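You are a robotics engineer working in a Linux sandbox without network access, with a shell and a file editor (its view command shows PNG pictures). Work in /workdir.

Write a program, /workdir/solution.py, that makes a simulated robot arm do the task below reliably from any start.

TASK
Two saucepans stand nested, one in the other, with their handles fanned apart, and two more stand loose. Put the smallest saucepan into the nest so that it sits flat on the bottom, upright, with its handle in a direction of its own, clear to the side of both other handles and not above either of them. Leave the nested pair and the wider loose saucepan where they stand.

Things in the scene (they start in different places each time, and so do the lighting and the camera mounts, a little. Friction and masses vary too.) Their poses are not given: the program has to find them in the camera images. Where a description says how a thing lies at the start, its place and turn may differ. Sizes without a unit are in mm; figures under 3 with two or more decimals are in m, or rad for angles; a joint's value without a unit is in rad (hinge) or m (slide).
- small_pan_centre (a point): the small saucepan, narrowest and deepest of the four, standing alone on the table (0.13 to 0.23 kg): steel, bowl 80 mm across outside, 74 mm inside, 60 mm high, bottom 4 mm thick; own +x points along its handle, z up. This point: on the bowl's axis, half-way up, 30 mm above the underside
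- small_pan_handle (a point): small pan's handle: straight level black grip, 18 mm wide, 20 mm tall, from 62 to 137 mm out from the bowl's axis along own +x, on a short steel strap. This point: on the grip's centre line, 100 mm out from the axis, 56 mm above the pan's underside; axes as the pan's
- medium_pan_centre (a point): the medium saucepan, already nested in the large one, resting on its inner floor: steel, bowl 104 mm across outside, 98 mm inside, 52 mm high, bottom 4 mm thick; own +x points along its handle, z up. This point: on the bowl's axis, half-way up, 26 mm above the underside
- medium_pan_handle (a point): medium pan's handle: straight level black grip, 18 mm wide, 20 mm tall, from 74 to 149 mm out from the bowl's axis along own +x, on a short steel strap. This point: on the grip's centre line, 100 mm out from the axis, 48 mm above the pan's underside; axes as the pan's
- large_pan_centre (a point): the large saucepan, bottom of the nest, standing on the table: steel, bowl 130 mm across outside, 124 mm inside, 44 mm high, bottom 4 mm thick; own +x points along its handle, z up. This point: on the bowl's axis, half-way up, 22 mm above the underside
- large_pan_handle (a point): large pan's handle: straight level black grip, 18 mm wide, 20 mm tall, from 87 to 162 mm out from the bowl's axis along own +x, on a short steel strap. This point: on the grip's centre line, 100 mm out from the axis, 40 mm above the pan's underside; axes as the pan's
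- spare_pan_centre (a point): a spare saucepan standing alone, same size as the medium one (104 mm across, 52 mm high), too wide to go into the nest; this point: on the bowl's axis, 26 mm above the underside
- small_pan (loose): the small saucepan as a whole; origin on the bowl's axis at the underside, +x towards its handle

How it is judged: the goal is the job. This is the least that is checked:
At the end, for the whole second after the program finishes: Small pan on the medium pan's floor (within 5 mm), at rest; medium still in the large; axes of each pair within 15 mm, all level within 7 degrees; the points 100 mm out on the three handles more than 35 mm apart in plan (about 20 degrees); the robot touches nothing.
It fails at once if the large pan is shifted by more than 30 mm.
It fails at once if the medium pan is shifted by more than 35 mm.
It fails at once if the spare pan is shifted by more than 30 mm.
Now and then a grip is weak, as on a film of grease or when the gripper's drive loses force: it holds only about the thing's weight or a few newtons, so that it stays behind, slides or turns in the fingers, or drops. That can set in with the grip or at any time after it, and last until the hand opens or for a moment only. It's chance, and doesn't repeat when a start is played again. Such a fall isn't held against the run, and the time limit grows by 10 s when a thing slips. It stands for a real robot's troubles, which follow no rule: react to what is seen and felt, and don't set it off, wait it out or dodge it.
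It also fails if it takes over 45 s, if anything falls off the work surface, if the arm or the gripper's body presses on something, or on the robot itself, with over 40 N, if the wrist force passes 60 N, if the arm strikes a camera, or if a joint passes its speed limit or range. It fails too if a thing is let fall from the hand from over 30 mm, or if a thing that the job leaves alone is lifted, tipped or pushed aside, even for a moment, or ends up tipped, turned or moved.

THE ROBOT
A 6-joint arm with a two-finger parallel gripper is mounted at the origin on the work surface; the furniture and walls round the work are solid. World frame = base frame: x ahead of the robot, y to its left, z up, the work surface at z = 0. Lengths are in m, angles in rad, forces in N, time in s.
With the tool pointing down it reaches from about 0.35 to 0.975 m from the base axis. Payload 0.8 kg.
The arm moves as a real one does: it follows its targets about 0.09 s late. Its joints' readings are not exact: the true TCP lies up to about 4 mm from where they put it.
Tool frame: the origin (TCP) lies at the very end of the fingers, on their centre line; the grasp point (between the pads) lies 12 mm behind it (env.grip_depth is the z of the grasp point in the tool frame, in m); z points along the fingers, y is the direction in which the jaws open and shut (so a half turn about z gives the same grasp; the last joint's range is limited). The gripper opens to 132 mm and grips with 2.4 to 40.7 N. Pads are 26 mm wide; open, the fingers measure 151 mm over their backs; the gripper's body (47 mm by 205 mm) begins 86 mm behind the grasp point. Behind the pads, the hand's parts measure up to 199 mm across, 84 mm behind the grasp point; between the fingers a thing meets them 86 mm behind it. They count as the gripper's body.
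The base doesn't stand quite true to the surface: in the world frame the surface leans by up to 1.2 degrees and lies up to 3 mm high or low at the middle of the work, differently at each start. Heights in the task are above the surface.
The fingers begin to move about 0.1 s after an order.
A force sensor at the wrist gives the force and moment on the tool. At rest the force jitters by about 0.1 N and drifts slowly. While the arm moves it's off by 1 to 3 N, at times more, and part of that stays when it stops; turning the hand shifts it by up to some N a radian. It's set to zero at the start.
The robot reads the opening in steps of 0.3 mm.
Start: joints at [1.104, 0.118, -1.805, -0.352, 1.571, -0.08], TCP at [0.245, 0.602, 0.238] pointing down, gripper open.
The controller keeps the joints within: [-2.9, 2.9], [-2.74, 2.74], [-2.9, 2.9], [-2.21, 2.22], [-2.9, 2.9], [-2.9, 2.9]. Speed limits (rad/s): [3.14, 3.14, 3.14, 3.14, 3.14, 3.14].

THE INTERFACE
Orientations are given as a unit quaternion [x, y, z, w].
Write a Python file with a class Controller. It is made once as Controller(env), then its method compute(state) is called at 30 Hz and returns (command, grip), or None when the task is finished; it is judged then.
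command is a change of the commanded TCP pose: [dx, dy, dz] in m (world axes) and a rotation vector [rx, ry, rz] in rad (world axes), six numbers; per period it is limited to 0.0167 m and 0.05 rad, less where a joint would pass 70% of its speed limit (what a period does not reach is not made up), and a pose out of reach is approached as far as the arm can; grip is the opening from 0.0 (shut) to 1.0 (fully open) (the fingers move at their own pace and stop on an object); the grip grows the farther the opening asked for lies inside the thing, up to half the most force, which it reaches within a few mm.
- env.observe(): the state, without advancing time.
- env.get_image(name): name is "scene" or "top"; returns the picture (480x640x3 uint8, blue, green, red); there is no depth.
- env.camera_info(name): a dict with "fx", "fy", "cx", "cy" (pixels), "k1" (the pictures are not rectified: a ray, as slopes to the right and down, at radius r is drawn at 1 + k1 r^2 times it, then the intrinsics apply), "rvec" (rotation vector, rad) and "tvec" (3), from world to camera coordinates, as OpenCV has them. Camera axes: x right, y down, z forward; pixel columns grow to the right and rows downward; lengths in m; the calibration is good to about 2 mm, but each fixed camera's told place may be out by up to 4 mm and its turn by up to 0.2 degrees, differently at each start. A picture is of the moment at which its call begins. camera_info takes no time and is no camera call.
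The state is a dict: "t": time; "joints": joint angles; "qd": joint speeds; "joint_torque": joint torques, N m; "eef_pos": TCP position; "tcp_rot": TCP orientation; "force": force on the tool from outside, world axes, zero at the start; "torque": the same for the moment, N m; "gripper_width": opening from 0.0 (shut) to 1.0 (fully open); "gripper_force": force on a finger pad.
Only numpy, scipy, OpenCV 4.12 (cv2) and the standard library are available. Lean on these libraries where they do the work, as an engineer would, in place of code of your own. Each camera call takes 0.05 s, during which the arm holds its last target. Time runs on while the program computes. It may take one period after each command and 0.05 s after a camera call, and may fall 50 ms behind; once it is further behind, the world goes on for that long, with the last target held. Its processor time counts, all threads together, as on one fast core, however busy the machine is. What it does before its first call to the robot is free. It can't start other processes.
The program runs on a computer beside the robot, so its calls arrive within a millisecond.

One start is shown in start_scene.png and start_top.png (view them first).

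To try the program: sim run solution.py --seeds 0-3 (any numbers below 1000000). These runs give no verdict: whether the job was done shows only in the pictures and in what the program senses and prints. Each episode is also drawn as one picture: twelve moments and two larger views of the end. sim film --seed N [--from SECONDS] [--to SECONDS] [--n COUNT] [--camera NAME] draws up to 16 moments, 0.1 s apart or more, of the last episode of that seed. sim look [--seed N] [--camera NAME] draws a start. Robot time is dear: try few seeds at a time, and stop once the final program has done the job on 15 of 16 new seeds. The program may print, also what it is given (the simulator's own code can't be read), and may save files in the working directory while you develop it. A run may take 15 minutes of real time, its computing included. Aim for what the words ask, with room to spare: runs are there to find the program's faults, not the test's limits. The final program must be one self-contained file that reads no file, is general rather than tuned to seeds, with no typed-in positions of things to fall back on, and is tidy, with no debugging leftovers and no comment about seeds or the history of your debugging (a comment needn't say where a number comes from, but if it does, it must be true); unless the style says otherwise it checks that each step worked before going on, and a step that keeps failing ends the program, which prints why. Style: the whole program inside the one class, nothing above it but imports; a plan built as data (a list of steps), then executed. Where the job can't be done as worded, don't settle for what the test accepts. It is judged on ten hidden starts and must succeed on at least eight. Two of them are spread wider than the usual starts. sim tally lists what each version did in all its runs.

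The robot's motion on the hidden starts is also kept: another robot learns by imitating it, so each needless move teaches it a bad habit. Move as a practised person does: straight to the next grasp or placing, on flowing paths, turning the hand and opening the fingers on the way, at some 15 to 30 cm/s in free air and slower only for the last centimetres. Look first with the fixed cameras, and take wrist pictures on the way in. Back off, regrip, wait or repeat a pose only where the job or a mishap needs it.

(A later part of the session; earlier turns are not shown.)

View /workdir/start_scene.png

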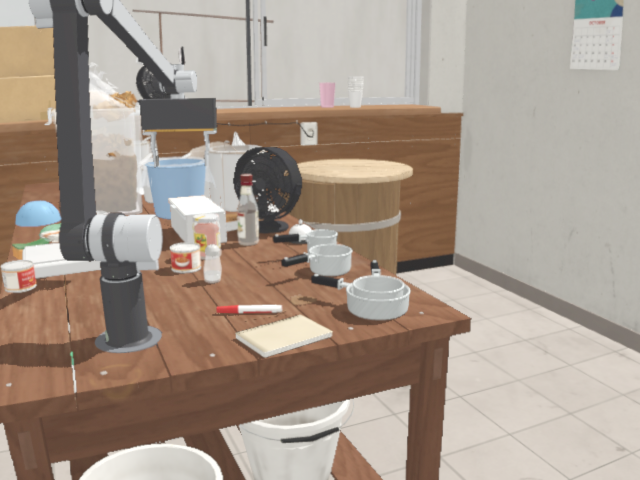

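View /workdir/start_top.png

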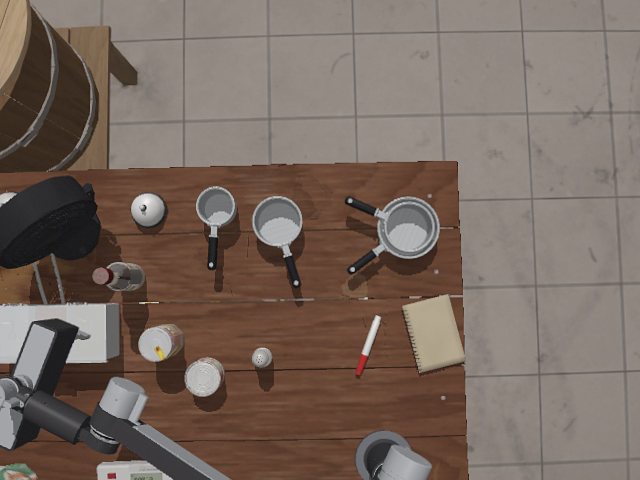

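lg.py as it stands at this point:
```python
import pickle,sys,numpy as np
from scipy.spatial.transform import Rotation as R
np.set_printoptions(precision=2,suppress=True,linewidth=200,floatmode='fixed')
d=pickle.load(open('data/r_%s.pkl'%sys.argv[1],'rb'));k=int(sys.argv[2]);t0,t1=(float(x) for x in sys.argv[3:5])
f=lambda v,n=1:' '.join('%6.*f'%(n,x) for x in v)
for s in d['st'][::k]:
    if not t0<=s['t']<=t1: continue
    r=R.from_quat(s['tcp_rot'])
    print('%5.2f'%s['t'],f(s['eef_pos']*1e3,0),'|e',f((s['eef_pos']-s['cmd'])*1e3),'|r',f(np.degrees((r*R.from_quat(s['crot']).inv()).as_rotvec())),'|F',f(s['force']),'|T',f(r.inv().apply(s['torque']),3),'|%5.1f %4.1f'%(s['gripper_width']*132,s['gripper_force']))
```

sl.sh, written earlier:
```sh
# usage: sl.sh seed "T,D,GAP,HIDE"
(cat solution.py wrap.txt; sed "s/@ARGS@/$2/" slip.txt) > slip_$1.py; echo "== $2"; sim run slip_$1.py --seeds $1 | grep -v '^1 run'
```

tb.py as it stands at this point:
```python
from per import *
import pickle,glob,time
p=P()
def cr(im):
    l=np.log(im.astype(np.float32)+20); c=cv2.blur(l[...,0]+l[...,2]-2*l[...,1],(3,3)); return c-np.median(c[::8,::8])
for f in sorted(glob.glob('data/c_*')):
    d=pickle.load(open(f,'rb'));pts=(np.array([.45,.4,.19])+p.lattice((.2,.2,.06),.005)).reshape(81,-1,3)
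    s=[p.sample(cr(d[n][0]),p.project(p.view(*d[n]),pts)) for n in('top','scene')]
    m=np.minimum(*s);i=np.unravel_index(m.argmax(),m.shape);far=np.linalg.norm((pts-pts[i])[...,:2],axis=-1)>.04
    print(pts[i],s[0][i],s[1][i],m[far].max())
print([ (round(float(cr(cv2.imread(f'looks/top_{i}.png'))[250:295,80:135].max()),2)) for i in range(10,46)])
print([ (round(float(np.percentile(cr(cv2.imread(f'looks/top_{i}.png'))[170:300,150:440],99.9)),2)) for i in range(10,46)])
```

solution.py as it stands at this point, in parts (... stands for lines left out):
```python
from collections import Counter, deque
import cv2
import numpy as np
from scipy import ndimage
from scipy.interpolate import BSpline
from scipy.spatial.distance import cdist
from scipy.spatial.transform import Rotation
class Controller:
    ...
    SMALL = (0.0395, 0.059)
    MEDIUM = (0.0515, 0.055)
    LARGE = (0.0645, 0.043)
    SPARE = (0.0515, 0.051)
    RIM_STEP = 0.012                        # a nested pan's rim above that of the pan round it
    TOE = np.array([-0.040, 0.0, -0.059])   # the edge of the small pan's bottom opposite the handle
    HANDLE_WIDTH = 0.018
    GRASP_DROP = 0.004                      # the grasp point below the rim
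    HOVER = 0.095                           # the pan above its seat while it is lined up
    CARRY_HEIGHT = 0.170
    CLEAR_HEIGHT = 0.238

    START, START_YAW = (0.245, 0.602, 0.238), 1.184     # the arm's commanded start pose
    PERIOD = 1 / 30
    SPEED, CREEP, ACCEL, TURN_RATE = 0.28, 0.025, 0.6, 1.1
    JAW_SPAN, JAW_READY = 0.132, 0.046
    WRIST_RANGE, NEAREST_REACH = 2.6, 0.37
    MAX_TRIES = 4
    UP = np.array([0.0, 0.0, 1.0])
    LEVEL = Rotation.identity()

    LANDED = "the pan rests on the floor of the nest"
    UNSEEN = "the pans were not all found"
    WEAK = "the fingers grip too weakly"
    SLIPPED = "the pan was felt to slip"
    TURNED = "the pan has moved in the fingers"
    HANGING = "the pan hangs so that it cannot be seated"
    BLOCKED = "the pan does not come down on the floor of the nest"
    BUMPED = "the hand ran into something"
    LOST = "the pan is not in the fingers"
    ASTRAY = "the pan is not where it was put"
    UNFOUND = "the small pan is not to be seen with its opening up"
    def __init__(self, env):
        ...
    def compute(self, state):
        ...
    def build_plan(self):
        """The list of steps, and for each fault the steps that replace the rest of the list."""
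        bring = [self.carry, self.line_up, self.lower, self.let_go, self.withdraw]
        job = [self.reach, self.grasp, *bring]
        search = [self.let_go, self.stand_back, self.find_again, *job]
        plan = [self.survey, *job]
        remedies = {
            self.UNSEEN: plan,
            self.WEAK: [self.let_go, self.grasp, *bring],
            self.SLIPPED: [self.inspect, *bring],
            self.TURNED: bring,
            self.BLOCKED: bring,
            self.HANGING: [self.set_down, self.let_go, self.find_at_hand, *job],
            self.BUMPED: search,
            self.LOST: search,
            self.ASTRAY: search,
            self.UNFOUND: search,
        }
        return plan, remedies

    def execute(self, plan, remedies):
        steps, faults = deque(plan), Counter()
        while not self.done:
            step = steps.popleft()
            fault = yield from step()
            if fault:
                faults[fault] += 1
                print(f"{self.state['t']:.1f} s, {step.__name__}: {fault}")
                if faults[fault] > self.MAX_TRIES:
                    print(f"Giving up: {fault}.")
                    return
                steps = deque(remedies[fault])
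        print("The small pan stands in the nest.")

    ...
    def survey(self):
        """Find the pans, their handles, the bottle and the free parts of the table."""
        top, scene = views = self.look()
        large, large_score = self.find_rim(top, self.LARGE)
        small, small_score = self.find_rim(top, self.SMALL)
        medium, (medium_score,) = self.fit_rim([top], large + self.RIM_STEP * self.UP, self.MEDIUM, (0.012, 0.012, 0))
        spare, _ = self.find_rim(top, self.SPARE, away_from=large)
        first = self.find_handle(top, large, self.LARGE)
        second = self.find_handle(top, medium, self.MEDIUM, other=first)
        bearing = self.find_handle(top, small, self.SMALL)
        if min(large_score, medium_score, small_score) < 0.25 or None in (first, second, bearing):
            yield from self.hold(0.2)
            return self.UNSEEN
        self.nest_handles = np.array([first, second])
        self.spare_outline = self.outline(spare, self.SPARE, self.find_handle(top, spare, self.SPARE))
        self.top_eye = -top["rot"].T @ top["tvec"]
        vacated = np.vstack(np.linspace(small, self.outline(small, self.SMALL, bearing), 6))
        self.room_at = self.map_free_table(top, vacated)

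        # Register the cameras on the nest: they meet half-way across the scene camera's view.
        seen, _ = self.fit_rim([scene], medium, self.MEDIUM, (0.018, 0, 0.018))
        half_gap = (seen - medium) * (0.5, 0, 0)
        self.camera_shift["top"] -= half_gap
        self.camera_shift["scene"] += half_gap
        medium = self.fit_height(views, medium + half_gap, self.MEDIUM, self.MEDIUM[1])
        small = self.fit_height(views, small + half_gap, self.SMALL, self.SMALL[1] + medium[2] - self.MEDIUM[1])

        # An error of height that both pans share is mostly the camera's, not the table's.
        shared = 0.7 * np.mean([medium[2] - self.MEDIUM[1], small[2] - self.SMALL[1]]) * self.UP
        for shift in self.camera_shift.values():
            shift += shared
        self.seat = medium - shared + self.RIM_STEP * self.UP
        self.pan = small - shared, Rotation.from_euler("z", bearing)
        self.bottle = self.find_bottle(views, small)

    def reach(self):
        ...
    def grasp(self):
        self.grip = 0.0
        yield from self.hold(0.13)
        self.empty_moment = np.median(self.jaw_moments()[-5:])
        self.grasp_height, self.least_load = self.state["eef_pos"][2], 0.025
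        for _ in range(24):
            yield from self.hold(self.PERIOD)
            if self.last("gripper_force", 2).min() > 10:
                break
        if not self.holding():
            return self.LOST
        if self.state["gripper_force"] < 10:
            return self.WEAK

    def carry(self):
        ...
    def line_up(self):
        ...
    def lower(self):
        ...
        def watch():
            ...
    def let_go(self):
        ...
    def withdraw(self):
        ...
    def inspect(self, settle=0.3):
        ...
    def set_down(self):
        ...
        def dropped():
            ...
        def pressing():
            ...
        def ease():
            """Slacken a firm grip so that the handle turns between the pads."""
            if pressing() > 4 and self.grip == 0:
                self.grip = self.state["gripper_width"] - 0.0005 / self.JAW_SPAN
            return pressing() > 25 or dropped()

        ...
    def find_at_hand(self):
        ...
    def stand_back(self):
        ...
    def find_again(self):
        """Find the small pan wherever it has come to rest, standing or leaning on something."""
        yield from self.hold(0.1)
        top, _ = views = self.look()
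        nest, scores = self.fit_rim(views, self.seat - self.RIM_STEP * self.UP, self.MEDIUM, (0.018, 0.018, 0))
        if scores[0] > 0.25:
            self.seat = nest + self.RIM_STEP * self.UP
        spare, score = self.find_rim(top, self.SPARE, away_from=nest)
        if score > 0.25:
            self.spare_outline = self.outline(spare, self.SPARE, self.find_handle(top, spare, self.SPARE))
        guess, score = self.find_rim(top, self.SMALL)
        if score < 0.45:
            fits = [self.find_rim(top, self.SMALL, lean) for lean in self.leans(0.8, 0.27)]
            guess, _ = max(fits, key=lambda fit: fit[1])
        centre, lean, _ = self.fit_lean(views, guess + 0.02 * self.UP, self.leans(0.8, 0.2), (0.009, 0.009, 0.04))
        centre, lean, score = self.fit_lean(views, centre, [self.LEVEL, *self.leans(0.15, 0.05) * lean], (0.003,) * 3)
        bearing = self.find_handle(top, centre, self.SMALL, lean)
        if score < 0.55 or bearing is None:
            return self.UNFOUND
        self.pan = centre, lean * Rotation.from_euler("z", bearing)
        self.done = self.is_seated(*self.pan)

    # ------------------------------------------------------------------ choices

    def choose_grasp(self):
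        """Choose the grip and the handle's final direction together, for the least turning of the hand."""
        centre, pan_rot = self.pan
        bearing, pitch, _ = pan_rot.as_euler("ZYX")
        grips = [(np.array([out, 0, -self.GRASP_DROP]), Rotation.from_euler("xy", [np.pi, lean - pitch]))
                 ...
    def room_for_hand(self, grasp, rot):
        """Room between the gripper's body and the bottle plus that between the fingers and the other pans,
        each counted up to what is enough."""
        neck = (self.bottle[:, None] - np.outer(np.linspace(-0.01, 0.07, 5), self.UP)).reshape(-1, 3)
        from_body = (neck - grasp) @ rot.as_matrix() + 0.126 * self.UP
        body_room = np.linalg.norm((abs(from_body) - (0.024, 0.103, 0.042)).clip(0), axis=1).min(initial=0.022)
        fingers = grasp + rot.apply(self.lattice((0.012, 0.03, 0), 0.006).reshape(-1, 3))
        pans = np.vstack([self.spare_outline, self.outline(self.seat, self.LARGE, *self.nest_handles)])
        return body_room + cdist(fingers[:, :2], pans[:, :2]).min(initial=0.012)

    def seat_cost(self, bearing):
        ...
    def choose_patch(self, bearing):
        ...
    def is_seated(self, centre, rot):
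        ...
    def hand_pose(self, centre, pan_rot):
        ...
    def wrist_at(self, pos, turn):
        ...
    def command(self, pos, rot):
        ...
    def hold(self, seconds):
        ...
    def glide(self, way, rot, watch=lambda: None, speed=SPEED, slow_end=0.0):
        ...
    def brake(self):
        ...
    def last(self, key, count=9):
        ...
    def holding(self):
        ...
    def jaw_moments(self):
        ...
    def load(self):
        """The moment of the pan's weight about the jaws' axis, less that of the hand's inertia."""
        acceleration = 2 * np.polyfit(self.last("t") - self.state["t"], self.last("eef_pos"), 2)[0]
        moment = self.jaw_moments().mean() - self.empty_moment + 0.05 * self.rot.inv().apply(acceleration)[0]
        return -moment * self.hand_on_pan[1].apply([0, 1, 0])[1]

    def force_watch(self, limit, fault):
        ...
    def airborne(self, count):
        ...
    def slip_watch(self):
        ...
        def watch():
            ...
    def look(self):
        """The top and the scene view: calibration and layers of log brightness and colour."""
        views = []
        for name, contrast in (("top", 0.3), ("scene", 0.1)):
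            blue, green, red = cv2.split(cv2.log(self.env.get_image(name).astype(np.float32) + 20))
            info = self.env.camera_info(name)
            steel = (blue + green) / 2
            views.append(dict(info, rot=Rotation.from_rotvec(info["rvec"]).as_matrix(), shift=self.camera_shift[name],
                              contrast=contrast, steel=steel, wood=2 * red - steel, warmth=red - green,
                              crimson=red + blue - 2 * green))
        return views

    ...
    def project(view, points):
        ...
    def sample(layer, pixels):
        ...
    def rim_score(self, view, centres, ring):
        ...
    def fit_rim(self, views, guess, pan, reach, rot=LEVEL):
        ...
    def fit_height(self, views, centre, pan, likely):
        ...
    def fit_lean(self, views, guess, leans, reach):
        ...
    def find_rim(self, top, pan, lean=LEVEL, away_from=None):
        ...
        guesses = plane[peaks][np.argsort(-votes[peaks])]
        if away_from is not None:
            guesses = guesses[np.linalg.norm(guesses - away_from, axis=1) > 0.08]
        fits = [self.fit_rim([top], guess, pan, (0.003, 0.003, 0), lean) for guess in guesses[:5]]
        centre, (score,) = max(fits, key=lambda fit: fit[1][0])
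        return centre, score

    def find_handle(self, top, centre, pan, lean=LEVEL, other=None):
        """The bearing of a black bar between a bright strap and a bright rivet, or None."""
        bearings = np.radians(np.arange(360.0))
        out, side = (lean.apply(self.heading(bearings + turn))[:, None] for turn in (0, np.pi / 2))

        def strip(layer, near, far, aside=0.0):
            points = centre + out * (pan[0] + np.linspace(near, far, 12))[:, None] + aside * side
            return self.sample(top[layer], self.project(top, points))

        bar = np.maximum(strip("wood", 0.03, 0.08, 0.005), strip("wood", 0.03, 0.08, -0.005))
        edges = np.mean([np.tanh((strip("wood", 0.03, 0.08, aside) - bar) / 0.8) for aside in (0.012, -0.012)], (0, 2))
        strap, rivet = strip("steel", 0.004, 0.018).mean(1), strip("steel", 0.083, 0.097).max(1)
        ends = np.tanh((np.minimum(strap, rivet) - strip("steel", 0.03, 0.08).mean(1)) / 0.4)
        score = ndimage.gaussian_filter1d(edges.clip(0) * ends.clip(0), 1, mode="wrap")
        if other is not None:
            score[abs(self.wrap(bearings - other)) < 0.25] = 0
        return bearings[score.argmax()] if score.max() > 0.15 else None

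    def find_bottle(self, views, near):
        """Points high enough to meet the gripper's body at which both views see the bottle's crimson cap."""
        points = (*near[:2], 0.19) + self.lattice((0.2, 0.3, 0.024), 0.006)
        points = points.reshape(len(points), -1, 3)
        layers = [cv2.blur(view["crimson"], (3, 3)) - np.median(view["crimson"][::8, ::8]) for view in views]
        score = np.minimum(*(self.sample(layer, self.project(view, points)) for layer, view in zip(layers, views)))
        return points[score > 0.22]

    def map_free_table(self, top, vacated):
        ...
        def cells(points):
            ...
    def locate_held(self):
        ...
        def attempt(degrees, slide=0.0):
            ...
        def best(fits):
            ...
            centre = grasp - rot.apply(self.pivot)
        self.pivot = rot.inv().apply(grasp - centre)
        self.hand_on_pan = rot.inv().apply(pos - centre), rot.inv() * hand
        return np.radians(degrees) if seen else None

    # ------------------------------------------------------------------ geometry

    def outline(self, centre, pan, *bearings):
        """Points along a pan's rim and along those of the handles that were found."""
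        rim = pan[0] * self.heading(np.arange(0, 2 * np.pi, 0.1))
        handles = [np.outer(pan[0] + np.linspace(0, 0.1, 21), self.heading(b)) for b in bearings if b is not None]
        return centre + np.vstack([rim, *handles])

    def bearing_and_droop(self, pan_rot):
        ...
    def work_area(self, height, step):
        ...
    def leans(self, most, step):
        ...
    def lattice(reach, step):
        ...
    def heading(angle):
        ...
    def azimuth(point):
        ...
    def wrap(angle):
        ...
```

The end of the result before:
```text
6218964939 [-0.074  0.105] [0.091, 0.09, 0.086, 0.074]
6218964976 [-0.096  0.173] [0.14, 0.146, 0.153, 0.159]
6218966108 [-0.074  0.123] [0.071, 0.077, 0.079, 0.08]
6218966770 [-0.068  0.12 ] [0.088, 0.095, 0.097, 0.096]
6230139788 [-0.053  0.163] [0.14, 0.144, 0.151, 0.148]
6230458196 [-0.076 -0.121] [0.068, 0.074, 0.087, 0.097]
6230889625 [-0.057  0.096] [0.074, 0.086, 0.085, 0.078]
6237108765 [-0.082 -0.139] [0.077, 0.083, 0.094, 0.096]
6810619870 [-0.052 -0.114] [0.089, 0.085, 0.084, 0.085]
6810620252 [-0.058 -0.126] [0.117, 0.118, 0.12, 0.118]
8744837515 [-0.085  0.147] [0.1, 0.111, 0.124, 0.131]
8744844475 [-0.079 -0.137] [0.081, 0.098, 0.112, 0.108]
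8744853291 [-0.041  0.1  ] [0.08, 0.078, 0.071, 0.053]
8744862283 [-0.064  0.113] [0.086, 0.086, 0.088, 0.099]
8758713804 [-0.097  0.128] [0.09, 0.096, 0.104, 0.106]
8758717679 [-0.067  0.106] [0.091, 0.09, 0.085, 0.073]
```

```bash
cd /workdir; sed -i 's/+ 0.05 \* self.rot.inv/+ 0.07 * self.rot.inv/; s/self.state\["eef_pos"\]\[2\], 0.025/self.state["eef_pos"][2], 0.04/' solution.py
(bash sl.sh 39 "1.3,0.35,19,0" >o1 & bash sl.sh 37 "1.3,99,17.9,0" >o2 & bash sl.sh 40 "1.2,0.5,17.9,0" >o3 & wait; bash sl.sh 41 "2.3,0.35,19,0" > o4 & bash sl.sh 42 "2.9,99,17.9,0" >o5 & bash sl.sh 43 "2.7,0.17,17.9,0" >o6 & wait); cat o1 o2 o3 o4 o5 o6
```

```text
== 1.3,0.35,19,0
seed 39: ran (17.53 s, 0.47 s of it while the program computed)
  peaks (forces smoothed over 0.04 s; joint_speed as a share of its limit): {'wrist_N': 3.13, 'joint_speed': 0.51}
  printed:
    /workdir/data/r_7050452040.pkl
     grasp t=0.0 pan [0.567 0.401 0.064] [-86.   0.   0.] seat [ 0.501 -0.079  0.064] 179 others [ -36. -110.] out 0.082 lean 0.0 bottle 45
    5.0 s, carry: the pan was felt to slip
    5.3 s, inspect: the pan is not in the fingers
     seated? t=7.7 [ 26.  350.   -1.6] [0.608 0.17 ]
     grasp t=7.7 pan [0.527 0.271 0.062] [156.   0.   0.] seat [ 0.501 -0.079  0.064] 156 others [ -36. -110.] out 0.082 lean 0.0 bottle 45
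     held t=13.9 0.0 [ 0.083 -0.    -0.002] load now/min/med [0.115 0.105 0.123]
     seated? t=16.1 [3. 1. 0.] [0.429 0.657]
    The small pan stands in the nest.
seed 39 drawn, picture: /workdir/pics/film_28_39.png
== 1.3,99,17.9,0
seed 37: ran (16.24 s, 0.31 s of it while the program computed)
  peaks (forces smoothed over 0.04 s; joint_speed as a share of its limit): {'wrist_N': 15.01, 'joint_speed': 0.48}
  printed:
    /workdir/data/r_7050452060.pkl
     grasp t=0.0 pan [0.405 0.428 0.052] [-71.   0.   0.] seat [ 0.546 -0.014  0.069] -146 others [  2. -75.] out 0.082 lean 0.0 bottle 29
    4.5 s, carry: the pan was felt to slip
     held t=4.8 None [ 0.082 -0.    -0.004] load now/min/med [0.091 0.069 0.115]
    4.8 s, inspect: the pan hangs so that it cannot be seated
     patch (array([0.412, 0.078, 0.   ]), np.float64(0.2617993877991494))
     grasp t=9.4 pan [0.41  0.097 0.06 ] [-82.   0.   0.] seat [ 0.546 -0.014  0.069] -147 others [  2. -75.] out 0.082 lean 0.0 bottle 29
     held t=12.5 3 [ 0.08  -0.    -0.008] load now/min/med [0.12  0.095 0.12 ]
     seated? t=14.8 [6. 3. 0.] [0.344 0.666]
    The small pan stands in the nest.
seed 37 drawn, picture: /workdir/pics/film_30_37.png
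== 1.2,0.5,17.9,0
seed 40: ran (16.79 s, 0.29 s of it while the program computed)
  peaks (forces smoothed over 0.04 s; joint_speed as a share of its limit): {'wrist_N': 9.35, 'joint_speed': 0.47}
  printed:
    /workdir/data/r_7050748515.pkl
     grasp t=0.0 pan [0.424 0.24  0.063] [91.  0.  0.] seat [ 0.548 -0.084  0.071] 71 others [ -86. -158.] out 0.082 lean 0.0 bottle 36
    4.3 s, carry: the pan was felt to slip
     held t=4.6 66 [ 0.086 -0.007 -0.006] load now/min/med [-0.092 -0.092  0.118]
    4.6 s, inspect: the pan hangs so that it cannot be seated
     patch (array([0.476, 0.302, 0.   ]), np.float64(0.0))
     grasp t=9.6 pan [0.481 0.297 0.062] [87.  0.  0.] seat [ 0.548 -0.084  0.071] 72 others [ -86. -158.] out 0.082 lean 0.0 bottle 36
     held t=13.1 0.0 [ 0.076 -0.005 -0.001] load now/min/med [0.142 0.031 0.108]
     seated? t=15.4 [ 2. -1.  0.] [0.354 0.478]
    The small pan stands in the nest.
seed 40 drawn, picture: /workdir/pics/film_29_40.png
== 2.3,0.35,19,0
seed 41: ran (19.73 s, 5.37 s of it while the program computed)
  peaks (forces smoothed over 0.04 s; joint_speed as a share of its limit): {'wrist_N': 4.18, 'joint_speed': 0.26}
  printed:
    /workdir/data/r_7093484889.pkl
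     grasp t=0.0 pan [0.486 0.219 0.058] [-94.   0.   0.] seat [ 0.526 -0.045  0.071] -94 others [ 42. -26.] out 0.082 lean 0.0 bottle 0
     held t=5.9 0.0 [ 0.084  0.    -0.003] load now/min/med [0.168 0.092 0.15 ]
    6.5 s, lower: the pan is not in the fingers
    9.2 s, find_again: the small pan is not to be seen with its opening up
    12.0 s, find_again: the small pan is not to be seen with its opening up
    14.5 s, find_again: the small pan is not to be seen with its opening up
    15.9 s, find_again: the small pan is not to be seen with its opening up
    17.2 s, find_again: the small pan is not to be seen with its opening up
    Giving up: the small pan is not to be seen with its opening up.
seed 41 drawn, picture: /workdir/pics/film_33_41.png
== 2.9,99,17.9,0
seed 42: ran (8.9 s, 0.1 s of it while the program computed)
  peaks (forces smoothed over 0.04 s; joint_speed as a share of its limit): {'wrist_N': 4.13, 'joint_speed': 0.37}
  printed:
    /workdir/data/r_7093565942.pkl
     grasp t=0.0 pan [0.448 0.289 0.06 ] [-174.    0.    0.] seat [0.475 0.004 0.067] -174 others [  3. -61.] out 0.082 lean 0.0 bottle 26
     held t=5.4 0.0 [ 0.08  -0.002 -0.004] load now/min/med [0.144 0.127 0.148]
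     seated? t=7.5 [0. 1. 0.] [0.608 0.864]
    The small pan stands in the nest.
seed 42 drawn, picture: /workdir/pics/film_32_42.png
== 2.7,0.17,17.9,0
seed 43: ran (11.2 s, 0.23 s of it while the program computed)
  peaks (forces smoothed over 0.04 s; joint_speed as a share of its limit): {'wrist_N': 5.28, 'joint_speed': 0.46}
  printed:
    /workdir/data/r_7093510195.pkl
     grasp t=0.0 pan [0.434 0.324 0.062] [129.   0.   0.] seat [0.442 0.009 0.071] 129 others [  3. -70.] out 0.082 lean 0.0 bottle 39
     held t=5.3 0.0 [0.08 0.   0.  ] load now/min/med [0.104 0.072 0.103]
    6.0 s, lower: the pan was felt to slip
     held t=6.3 12 [ 0.08  -0.001 -0.002] load now/min/med [0.058 0.058 0.103]
     held t=7.5 0.0 [ 0.08 -0.    0.  ] load now/min/med [0.093 0.046 0.099]
     seated? t=9.8 [ 2. -2.  0.] [0.286 0.893]
    The small pan stands in the nest.
seed 43 drawn, picture: /workdir/pics/film_31_43.png
```

```bash
cd /workdir; python3 lg.py 7050452060 2 6.6 8.6; python3 - <<'E'
import pickle,cv2,numpy as np
d=pickle.load(open('data/r_7093484889.pkl','rb'))
r=[cv2.resize(im[140:300,290:490] if c=='top' else im[190:350,270:470],None,fx=4,fy=4,interpolation=cv2.INTER_CUBIC) for c,i,im,_ in d['im'][:2]+d['im'][4:6]]
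cv2.imwrite('t.png',np.vstack([np.hstack(r[:2]),np.hstack(r[2:])]))
E
```

View /workdir/t.png

```text
 6.64    407    116    147 |e    0.8   -1.9   12.7 |r   -0.5   -0.2    0.1 |F    0.2   -0.6   -2.6 |T  0.033 -0.408  0.027 | 18.0  1.9
 6.71    407    116    140 |e    0.6   -2.1    8.3 |r   -0.6   -0.2    0.1 |F   -0.3   -1.6   -2.6 |T  0.053 -0.433  0.030 | 18.0  1.9
 6.78    407    116    136 |e    1.0   -1.6    5.5 |r   -0.4   -0.2    0.1 |F   -0.9    0.1   -2.0 |T  0.025 -0.423  0.020 | 18.0  1.9
 6.84    408    117    134 |e    1.2   -0.7    4.1 |r   -0.2   -0.3    0.1 |F    0.0    0.0   -2.1 |T  0.014 -0.372  0.018 | 18.0  1.9
 6.91    408    117    133 |e    1.2   -0.9    4.2 |r   -0.2   -0.3    0.1 |F   -0.1   -0.0   -2.1 |T  0.040 -0.415  0.014 | 18.0  1.9
 6.97    408    117    132 |e    1.3   -0.7    5.4 |r   -0.2   -0.3    0.1 |F    0.1   -1.0   -1.9 |T  0.032 -0.406  0.014 | 18.0  1.9
 7.04    408    118    130 |e    1.4   -0.1    6.4 |r   -0.0   -0.3    0.1 |F    0.3   -1.2   -2.1 |T  0.011 -0.355  0.013 | 18.0  1.9
 7.11    409    118    130 |e    2.7    0.9    2.0 |r    0.2   -0.2   -0.7 |F   -1.1   -1.0    2.6 |T  0.418 -0.169  0.121 | 18.0  5.5
 7.17    410    119    130 |e    3.5    2.4    2.4 |r    0.5   -0.4   -0.5 |F   -0.2   -0.3    2.7 |T  0.142 -0.076  0.058 | 18.0  3.7
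 7.24    409    119    129 |e    2.1    5.1    3.4 |r    0.6   -0.3   -0.2 |F   -0.1   -0.0    2.8 |T -0.084 -0.082  0.020 | 18.0  2.2
 7.31    409    118    129 |e    1.5    7.9    5.6 |r    0.7   -0.4    0.3 |F   -0.0   -0.6    2.3 |T -0.071 -0.075  0.024 | 18.0  2.0
 7.38    409    116    129 |e    1.2   11.0    8.1 |r    1.1   -0.4    0.3 |F   -0.4    0.1    4.2 |T  0.083  0.008  0.034 | 18.0  2.0
 7.44    411    113    128 |e    1.7   14.4   10.6 |r    2.0   -0.2   -0.3 |F   -1.2    0.5    5.9 |T  0.366  0.134  0.062 | 18.0  5.6
 7.51    413    110    127 |e    3.0   17.2   12.9 |r    3.1   -0.3   -0.5 |F   -2.0   -1.0    9.3 |T  0.795  0.644  0.130 | 18.2 13.5
 7.58    415    107    127 |e    4.2   19.8   14.8 |r    4.2   -0.4   -0.7 |F   -4.7   -0.8   13.2 |T  1.262  1.053  0.175 | 18.2 20.0
 7.64    417    102    126 |e    5.5   21.4   16.0 |r    4.9   -0.7   -0.6 |F   -4.6   -2.4   14.2 |T  1.226  1.142  0.155 | 18.5 20.5
 7.71    419     95    124 |e    6.4   20.4   16.1 |r    4.9   -0.8   -0.5 |F   -3.5   -2.7   15.5 |T  1.249  1.028  0.114 | 18.8 20.5
 7.78    420     85    121 |e    6.7   16.8   15.5 |r    4.6   -0.8   -0.5 |F   -3.1   -2.4   13.3 |T  1.162  0.781  0.052 | 18.5 20.5
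 7.84    420     70    115 |e    5.4    7.6   12.2 |r    2.5   -0.6   -0.2 |F   -0.1   -0.4    3.8 |T  0.123 -0.174  0.002 | 18.2  3.8
 7.91    416     62    107 |e    0.4    6.3    7.2 |r    2.5    0.3   -0.7 |F    0.4   -2.0    2.0 |T -0.163 -0.228  0.076 | 18.0  4.8
 7.97    414     60    102 |e   -1.9    9.2    5.7 |r    2.7    0.5    0.0 |F    0.8   -1.5    0.1 |T -0.066 -0.164  0.015 | 18.0  1.0
 8.04    414     55     98 |e   -2.8    9.9    5.2 |r    2.7    0.7    0.1 |F    1.6   -0.8   -0.4 |T -0.036 -0.115  0.013 | 18.0  1.8
 8.11    414     49     94 |e   -3.1    9.6    5.3 |r    2.6    0.7   -0.2 |F    1.8    0.5   -0.0 |T -0.026 -0.089  0.010 | 18.0  2.0
 8.18    415     44     90 |e   -3.2    9.5    5.6 |r    2.4    0.7   -0.2 |F    0.5    0.1   -0.3 |T -0.013 -0.057  0.014 | 18.0  1.9
 8.24    416     38     86 |e   -3.3    9.3    5.9 |r    2.2    0.7   -0.3 |F   -1.9   -0.4   -1.8 |T -0.001 -0.034  0.018 | 18.0  2.0
 8.31    416     33     82 |e   -3.3    8.9    6.3 |r    2.0    0.7   -0.2 |F   -0.2   -0.3   -1.1 |T  0.020 -0.021  0.000 | 18.0  2.0
 8.38    417     29     78 |e   -3.3    8.9    6.7 |r    1.7    0.6   -0.2 |F   -2.8   -0.3   -1.8 |T  0.034 -0.025  0.002 | 18.0  2.0
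 8.44    418     25     73 |e   -3.1    9.0    7.3 |r    1.3    0.6   -0.0 |F   -1.4   -1.8   -0.1 |T  0.036 -0.026  0.011 | 18.0  2.0
 8.51    419     21     68 |e   -2.9    9.0    7.9 |r    1.1    0.5    0.1 |F   -0.4   -2.0   -1.0 |T  0.037 -0.016 -0.000 | 18.0  2.0
 8.57    419     17     63 |e   -2.8    8.7    8.3 |r    0.9    0.5    0.2 |F    0.1   -0.5   -0.3 |T  0.041 -0.018  0.012 | 18.0  2.0
```

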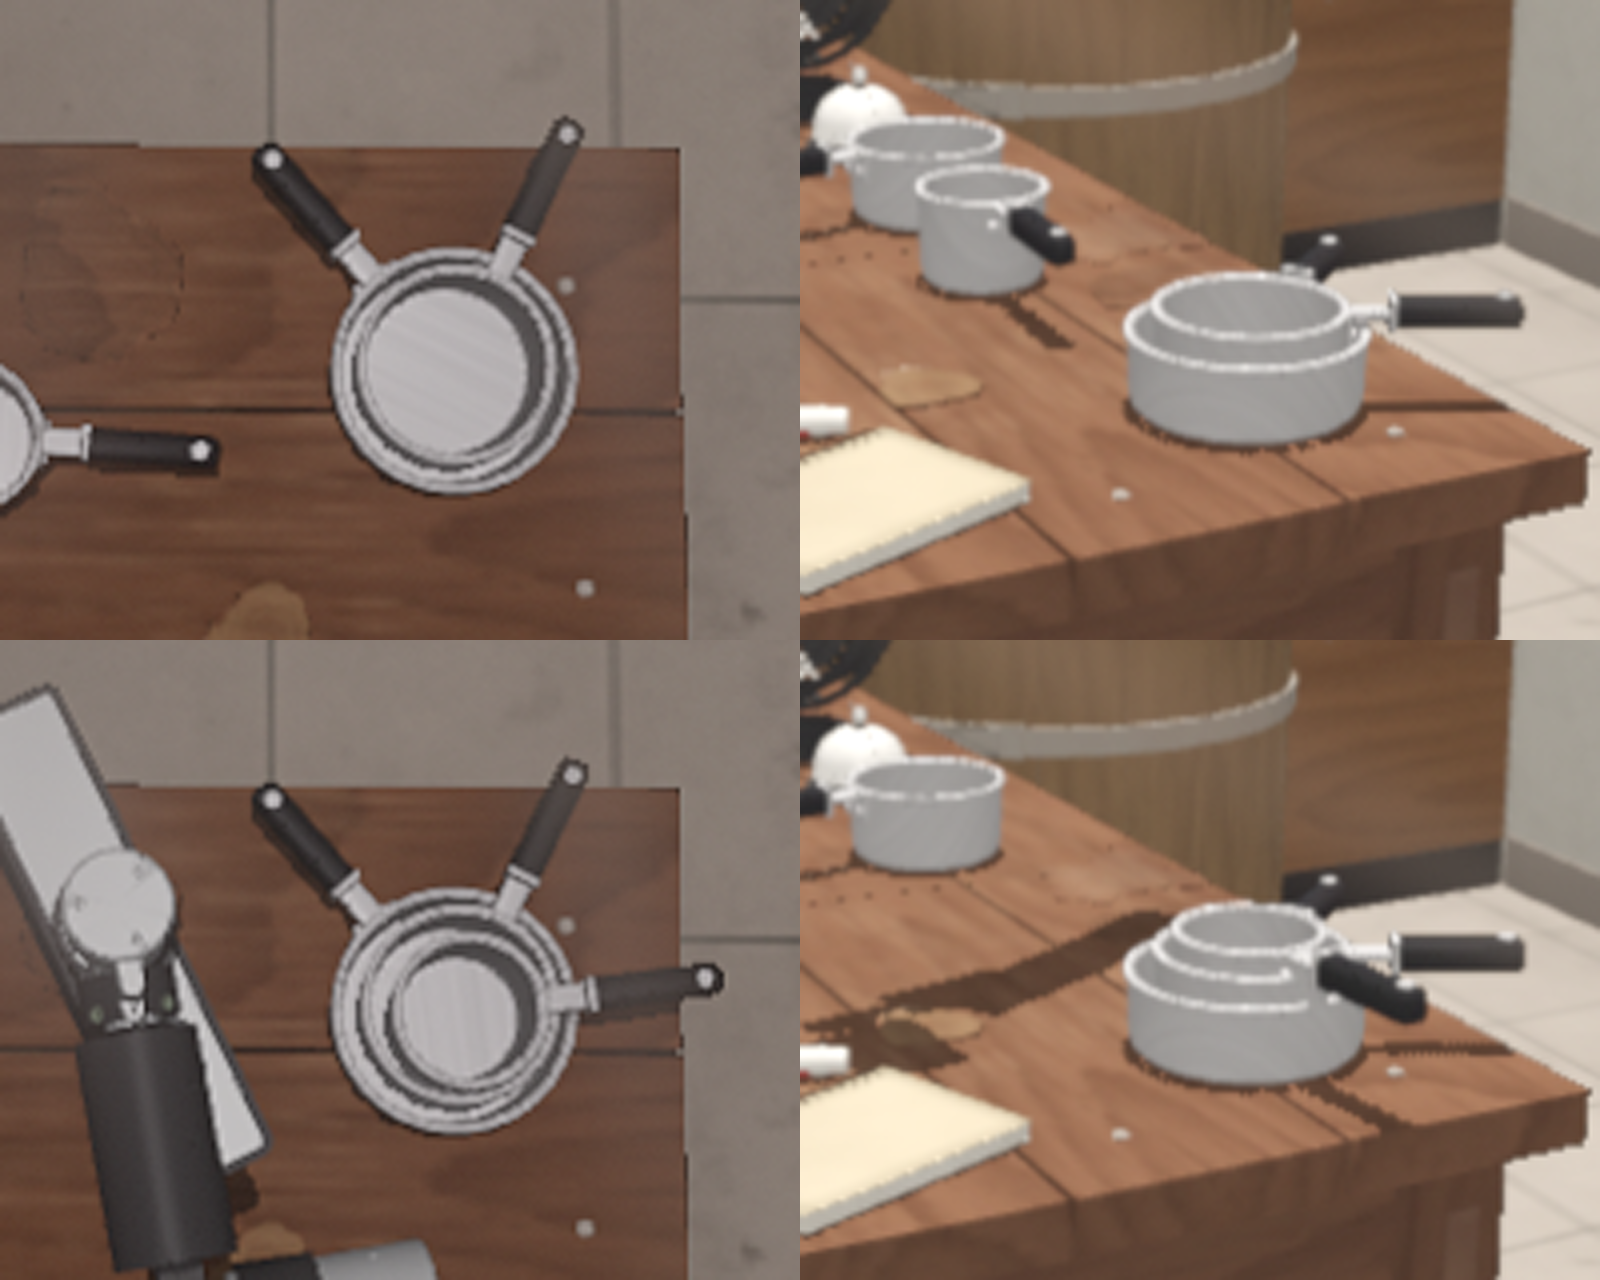

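```bash
cd /workdir; cat > off.py <<'E'
import pickle,glob,cv2,numpy as np,re
src=open('solution.py').read()
src=re.sub(r"return bearings\[score.argmax\(\)\] if",r"self.hs.append((round(float(score.max()),2),round(float(score[abs(self.wrap(bearings-bearings[score.argmax()]))>.25].max()),2)));return bearings[score.argmax()] if",src)
exec(src)
class Env:
    grip_depth=-.0115
    def get_image(s,n): return s.v[n][0]
    def camera_info(s,n): return s.v[n][1]
    def set(s,ims): s.v={n:(im,info) for n,_,im,info in ims}
def run(g):
    try:
        while True: next(g)
    except StopIteration as e: return e.value
np.set_printoptions(precision=3,suppress=True)
if __name__=='__main__':
    d=pickle.load(open('data/r_7093484889.pkl','rb'));e=Env();c=Controller(e);c.hs=[]
    e.set(d['im'][:2]);print(run(c.survey()),c.hs);c.hs=[]
    e.set(d['im'][4:6]);v=c.look();print(c.find_rim(v[0],c.SMALL),c.seat,c.fit_rim(v,c.seat,c.SMALL,(.012,)*3));print(run(c.find_again()),c.hs,c.done)
    for f in sorted(glob.glob('looks/top_*')):
        c=Controller(e);c.hs=[];e.v['top']=(cv2.imread(f),e.v['top'][1]);r=run(c.survey());print(f[10:],r,c.hs,np.degrees(abs(c.wrap(np.diff(c.nest_handles)))) if r is None else '')
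E
python3 off.py
```

```text
None [(0.39, 0.35), (0.41, 0.0), (0.51, 0.0), (0.49, 0.0)]
(array([ 0.523, -0.052,  0.059]), np.float32(0.21783108)) [ 0.526 -0.045  0.071] (array([ 0.522, -0.05 ,  0.071]), array([0.22 , 0.847], dtype=float32))
the small pan is not to be seen with its opening up [(0.48, 0.0), (0.01, 0.0)] False
10.png None [(0.71, 0.58), (0.73, 0.02), (0.7, 0.0), (0.68, 0.0)] [63.]
11.png None [(0.7, 0.2), (0.78, 0.08), (0.8, 0.02), (0.75, 0.02)] [76.]
12.png None [(0.69, 0.55), (0.75, 0.02), (0.81, 0.0), (0.69, 0.0)] [76.]
13.png None [(0.51, 0.33), (0.4, 0.0), (0.67, 0.01), (0.44, 0.01)] [77.]
14.png None [(0.53, 0.49), (0.33, 0.0), (0.67, 0.04), (0.61, 0.01)] [65.]
15.png the pans were not all found [(0.42, 0.4), (0.07, 0.0), (0.62, 0.01)] 
16.png None [(0.69, 0.61), (0.72, 0.02), (0.78, 0.08), (0.73, 0.01)] [63.]
17.png None [(0.61, 0.45), (0.53, 0.02), (0.59, 0.0), (0.55, 0.0)] [67.]
18.png None [(0.74, 0.07), (0.78, 0.02), (0.69, 0.0), (0.58, 0.04)] [68.]
19.png None [(0.75, 0.53), (0.71, 0.0), (0.69, 0.01), (0.49, 0.0)] [68.]
20.png None [(0.55, 0.04), (0.51, 0.02), (0.64, 0.03), (0.8, 0.05)] [61.]
21.png None [(0.52, 0.51), (0.72, 0.01), (0.58, 0.01), (0.5, 0.0)] [75.]
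22.png None [(0.75, 0.08), (0.8, 0.0), (0.69, 0.0), (0.61, 0.01)] [63.]
23.png None [(0.77, 0.13), (0.73, 0.01), (0.71, 0.0), (0.64, 0.02)] [74.]
24.png None [(0.6, 0.51), (0.29, 0.01), (0.73, 0.01), (0.79, 0.01)] [76.]
25.png None [(0.67, 0.19), (0.69, 0.03), (0.71, 0.0), (0.57, 0.0)] [64.]
26.png None [(0.49, 0.0), (0.62, 0.01), (0.57, 0.0), (0.51, 0.0)] [75.]
27.png None [(0.66, 0.18), (0.75, 0.0), (0.73, 0.05), (0.67, 0.0)] [74.]
28.png None [(0.71, 0.1), (0.72, 0.03), (0.73, 0.0), (0.7, 0.01)] [61.]
29.png None [(0.77, 0.06), (0.71, 0.0), (0.84, 0.0), (0.69, 0.01)] [70.]
30.png None [(0.57, 0.13), (0.76, 0.07), (0.69, 0.06), (0.69, 0.14)] [76.]
31.png None [(0.39, 0.08), (0.64, 0.0), (0.5, 0.03), (0.53, 0.0)] [73.]
32.png None [(0.7, 0.25), (0.79, 0.01), (0.69, 0.0), (0.81, 0.0)] [66.]
33.png None [(0.71, 0.49), (0.76, 0.0), (0.8, 0.01), (0.74, 0.0)] [69.]
34.png None [(0.48, 0.03), (0.53, 0.02), (0.62, 0.0), (0.53, 0.01)] [61.]
35.png None [(0.6, 0.41), (0.56, 0.0), (0.53, 0.0), (0.6, 0.0)] [62.]
36.png None [(0.64, 0.09), (0.62, 0.0), (0.75, 0.0), (0.59, 0.0)] [62.]
37.png None [(0.74, 0.58), (0.73, 0.02), (0.76, 0.06), (0.74, 0.0)] [76.]
38.png None [(0.68, 0.56), (0.43, 0.0), (0.64, 0.0), (0.64, 0.0)] [70.]
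39.png None [(0.62, 0.49), (0.69, 0.0), (0.73, 0.0), (0.77, 0.0)] [73.]
40.png None [(0.53, 0.02), (0.48, 0.01), (0.67, 0.0), (0.52, 0.0)] [71.]
41.png None [(0.39, 0.35), (0.41, 0.0), (0.51, 0.0), (0.49, 0.0)] [68.]
42.png None [(0.58, 0.03), (0.53, 0.01), (0.54, 0.0), (0.56, 0.0)] [63.]
43.png None [(0.64, 0.48), (0.64, 0.01), (0.67, 0.01), (0.68, 0.0)] [73.]
44.png None [(0.71, 0.2), (0.78, 0.01), (0.8, 0.0), (0.76, 0.0)] [71.]
45.png None [(0.75, 0.15), (0.8, 0.03), (0.83, 0.0), (0.79, 0.03)] [68.]
```

```bash
cd /workdir; python3 - <<'E'
s=open('solution.py').read()
def rep(a,b):
    global s
    assert s.count(a)==1,a
    s=s.replace(a,b)
a=s.index("        first = self.find_handle(top, large");b=s.index("        self.top_eye =")
s=s[:a]+'''        nest_handles = self.find_handles(top, [(large, self.LARGE), (medium, self.MEDIUM)])
        handles = self.find_handles(top, [(small, self.SMALL)])
        if min(large_score, medium_score, small_score) < 0.25 or len(nest_handles) < 2 or len(handles) < 1:
            yield from self.hold(0.2)
            return self.UNSEEN
        self.nest_handles, bearing = nest_handles, handles[0]
        self.spare_outline = self.outline(spare, self.SPARE, self.find_handles(top, [(spare, self.SPARE)]))
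'''+s[b:]
rep("self.outline(small, self.SMALL, bearing)","self.outline(small, self.SMALL, handles)")
rep("self.LARGE, *self.nest_handles)","self.LARGE, self.nest_handles)")
rep('''pan, *bearings):
        """Points along a pan's rim and along those of the handles that were found."""''','''pan, bearings):
        """Points along a pan's rim and along handles in the given directions."""''')
rep("self.heading(b)) for b in bearings if b is not None]","self.heading(bearing)) for bearing in bearings]")
rep('''    def find_handle(self, top, centre, pan, lean=LEVEL, other=None):
        """The bearing of a black bar between a bright strap and a bright rivet, or None."""
''','''    def find_handles(self, top, pans, lean=LEVEL):
        """The bearings of the handles of (centre, pan) pairs that share an axis; fewer if some do not show."""
        score = np.max([self.handle_scores(top, centre, pan, lean) for centre, pan in pans], 0)
        peaks = np.flatnonzero((score == ndimage.maximum_filter1d(score, 25, mode="wrap")) & (score > 0.12))
        return np.radians(peaks[np.argsort(-score[peaks])][:len(pans)])

    def handle_scores(self, top, centre, pan, lean):
        """For each degree of bearing, how clearly a black bar shows between a bright strap and a bright rivet."""
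''')
a=s.index("        score = ndimage.gaussian_filter1d(edges");b=s.index("    def find_bottle")
s=s[:a]+'''        return ndimage.gaussian_filter1d(edges.clip(0) * ends.clip(0), 1, mode="wrap")

'''+s[b:]
a=s.index("            self.spare_outline = self.outline(spare, self.SPARE, self.find_handle(top");b=s.index("    # ------------------------------------------------------------------ choices")
s=s[:a]+'''            self.spare_outline = self.outline(spare, self.SPARE, self.find_handles(top, [(spare, self.SPARE)]))
        for guess, reach in self.likely_places(top, spare):
            centre, lean, _ = self.fit_lean(views, guess + 0.015 * self.UP, self.leans(0.8, 0.2), (reach, reach, 0.03))
            finer = [self.LEVEL, *self.leans(0.15, 0.05) * lean]
            centre, lean, score = self.fit_lean(views, centre, finer, (0.003, 0.003, 0.003))
            handles = self.find_handles(top, [(centre, self.SMALL)], lean)
            if score > 0.6 and len(handles):
                self.pan = centre, lean * Rotation.from_euler("z", handles[0])
                self.done = self.is_seated(*self.pan)
                return None
        return self.UNFOUND

    def likely_places(self, top, spare):
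        """Where to seek a lost pan and how widely, the quickest searches first."""
        yield self.find_rim(top, self.SMALL)[0], 0.009
        yield self.seat, 0.012
        fits = [self.find_rim(top, self.SMALL, lean) for lean in self.leans(0.8, 0.27)]
        yield max(fits, key=lambda fit: fit[1])[0], 0.009
        yield self.seat, 0.03
        yield spare + self.RIM_STEP * self.UP, 0.021

'''+s[b:]
rep('(("top", 0.3), ("scene", 0.1))','(("top", 0.22), ("scene", 0.1))')
a=s.index("        remedies = {");b=s.index("        return plan, remedies")
s=s[:a]+'''        remedies = {
            self.UNSEEN: (3, plan),
            self.WEAK: (3, [self.let_go, self.grasp, *bring]),
            self.SLIPPED: (5, [self.inspect, *bring]),
            self.TURNED: (4, bring),
            self.BLOCKED: (3, bring),
            self.HANGING: (3, [self.set_down, self.let_go, self.find_at_hand, *job]),
            self.BUMPED: (2, search),
            self.LOST: (3, search),
            self.ASTRAY: (3, search),
            self.UNFOUND: (1, search),
        }
'''+s[b:]
rep("and for each fault the steps that replace the rest of the list.","and for each fault how often it is mended and the steps that then replace the rest.")
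rep('''                if faults[fault] > self.MAX_TRIES:''','''                tries, remedy = remedies[fault]
                if faults[fault] > tries:''')
rep("deque(remedies[fault])","deque(remedy)")
rep("    MAX_TRIES = 4\n","")
rep("pressing() > 25","pressing() > 32")
open('solution.py','w').write(s)
E
for s in $(seq 46 165); do p=$(sim look --seed $s --camera top | cut -d' ' -f2); mv $p looks/top_$s.png; done
cat > off.py <<'E'
import pickle,glob,cv2,numpy as np,re,time
src=open('solution.py').read()
src=src.replace("        return np.radians(peaks[","        self.hs.append(np.sort(np.r_[0,0,score[peaks]])[::-1][len(pans)-1:len(pans)+1])\n        return np.radians(peaks[").replace("        nest_handles = self.find_h","        self.rs=(large_score, medium_score, small_score)\n        nest_handles = self.find_h")
exec(src)
class Env:
    grip_depth=-.0115
    def get_image(s,n): return s.v[n][0]
    def camera_info(s,n): return s.v[n][1]
    def set(s,ims): s.v={n:(im,info) for n,_,im,info in ims}
def run(g):
    try:
        while True: next(g)
    except StopIteration as e: return e.value
np.set_printoptions(precision=3,suppress=True,linewidth=150)
if __name__=='__main__':
    d=pickle.load(open('data/r_7093484889.pkl','rb'));e=Env();c=Controller(e);c.hs=[]
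    e.set(d['im'][:2]);run(c.survey());B=c.find_bottle(c.look(),np.array([.45,.4,0]))
    e.set(d['im'][4:6]);t=time.time();print(run(c.find_again()),c.done,c.pan[0],c.pan[1].as_euler('ZYX',degrees=True),time.time()-t,c.hs[-1])
    T=[]
    for i in range(10,166):
        c=Controller(e);c.hs=[];c.state=d['st'][0];e.v['top']=(cv2.imread(f'looks/top_{i}.png'),e.v['top'][1]);r=run(c.survey())
        if r: print(i,r,c.rs,c.hs);continue
        c.bottle=B;pos,rot=c.choose_grasp();lean=np.degrees(np.arccos(min(1,-rot.apply(c.UP)[2])));b=c.seat_rot.as_euler('ZYX')[0]
        row=[*c.rs,*c.hs[0],*c.hs[1],np.degrees(abs(c.wrap(b-c.nest_handles)).min()),c.seat_cost(b),np.degrees(abs(c.wrap(b-c.pan[1].as_euler('ZYX')[0]))),np.hypot(*pos[:2])];T.append(row)
        if lean>1 or c.pivot[0]>.083 or row[-1]<.38 or row[-2]>115: print(i,'lean',lean.round(),c.pivot[0],np.array(row[-4:]))
    print('large medium small | nest handle, false | small handle, false | apart cost turn radius');print(np.min(T,0));print(np.max(T,0));print(np.median(T,0))
E
python3 off.py
```

```text
None True [ 0.522 -0.051  0.071] [-83.   0.   0.] 0.2826552391052246 [0.331 0.198]
25 lean 14.0 0.082 [71.    0.   75.    0.63]
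54 lean 0.0 0.082 [ 72.      0.    120.      0.498]
82 lean 0.0 0.082 [ 90.      0.087 165.      0.482]
86 lean 29.0 0.082 [68.     0.04  10.     0.579]
103 lean 0.0 0.082 [ 71.      0.    130.      0.681]
106 lean 0.0 0.082 [105.      0.    120.      0.639]
124 lean 29.0 0.118 [102.      0.      0.      0.676]
127 lean 29.0 0.082 [72.     0.     5.     0.591]
large medium small | nest handle, false | small handle, false | apart cost turn radius
[ 0.479  0.332  0.493  0.275  0.     0.436  0.    47.     0.     0.     0.426]
[  0.927   0.871   0.937   0.785   0.122   0.851   0.14  146.      1.139 165.      0.724]
[ 0.798  0.586  0.726  0.626  0.     0.705  0.    79.     0.    22.5    0.572]
```

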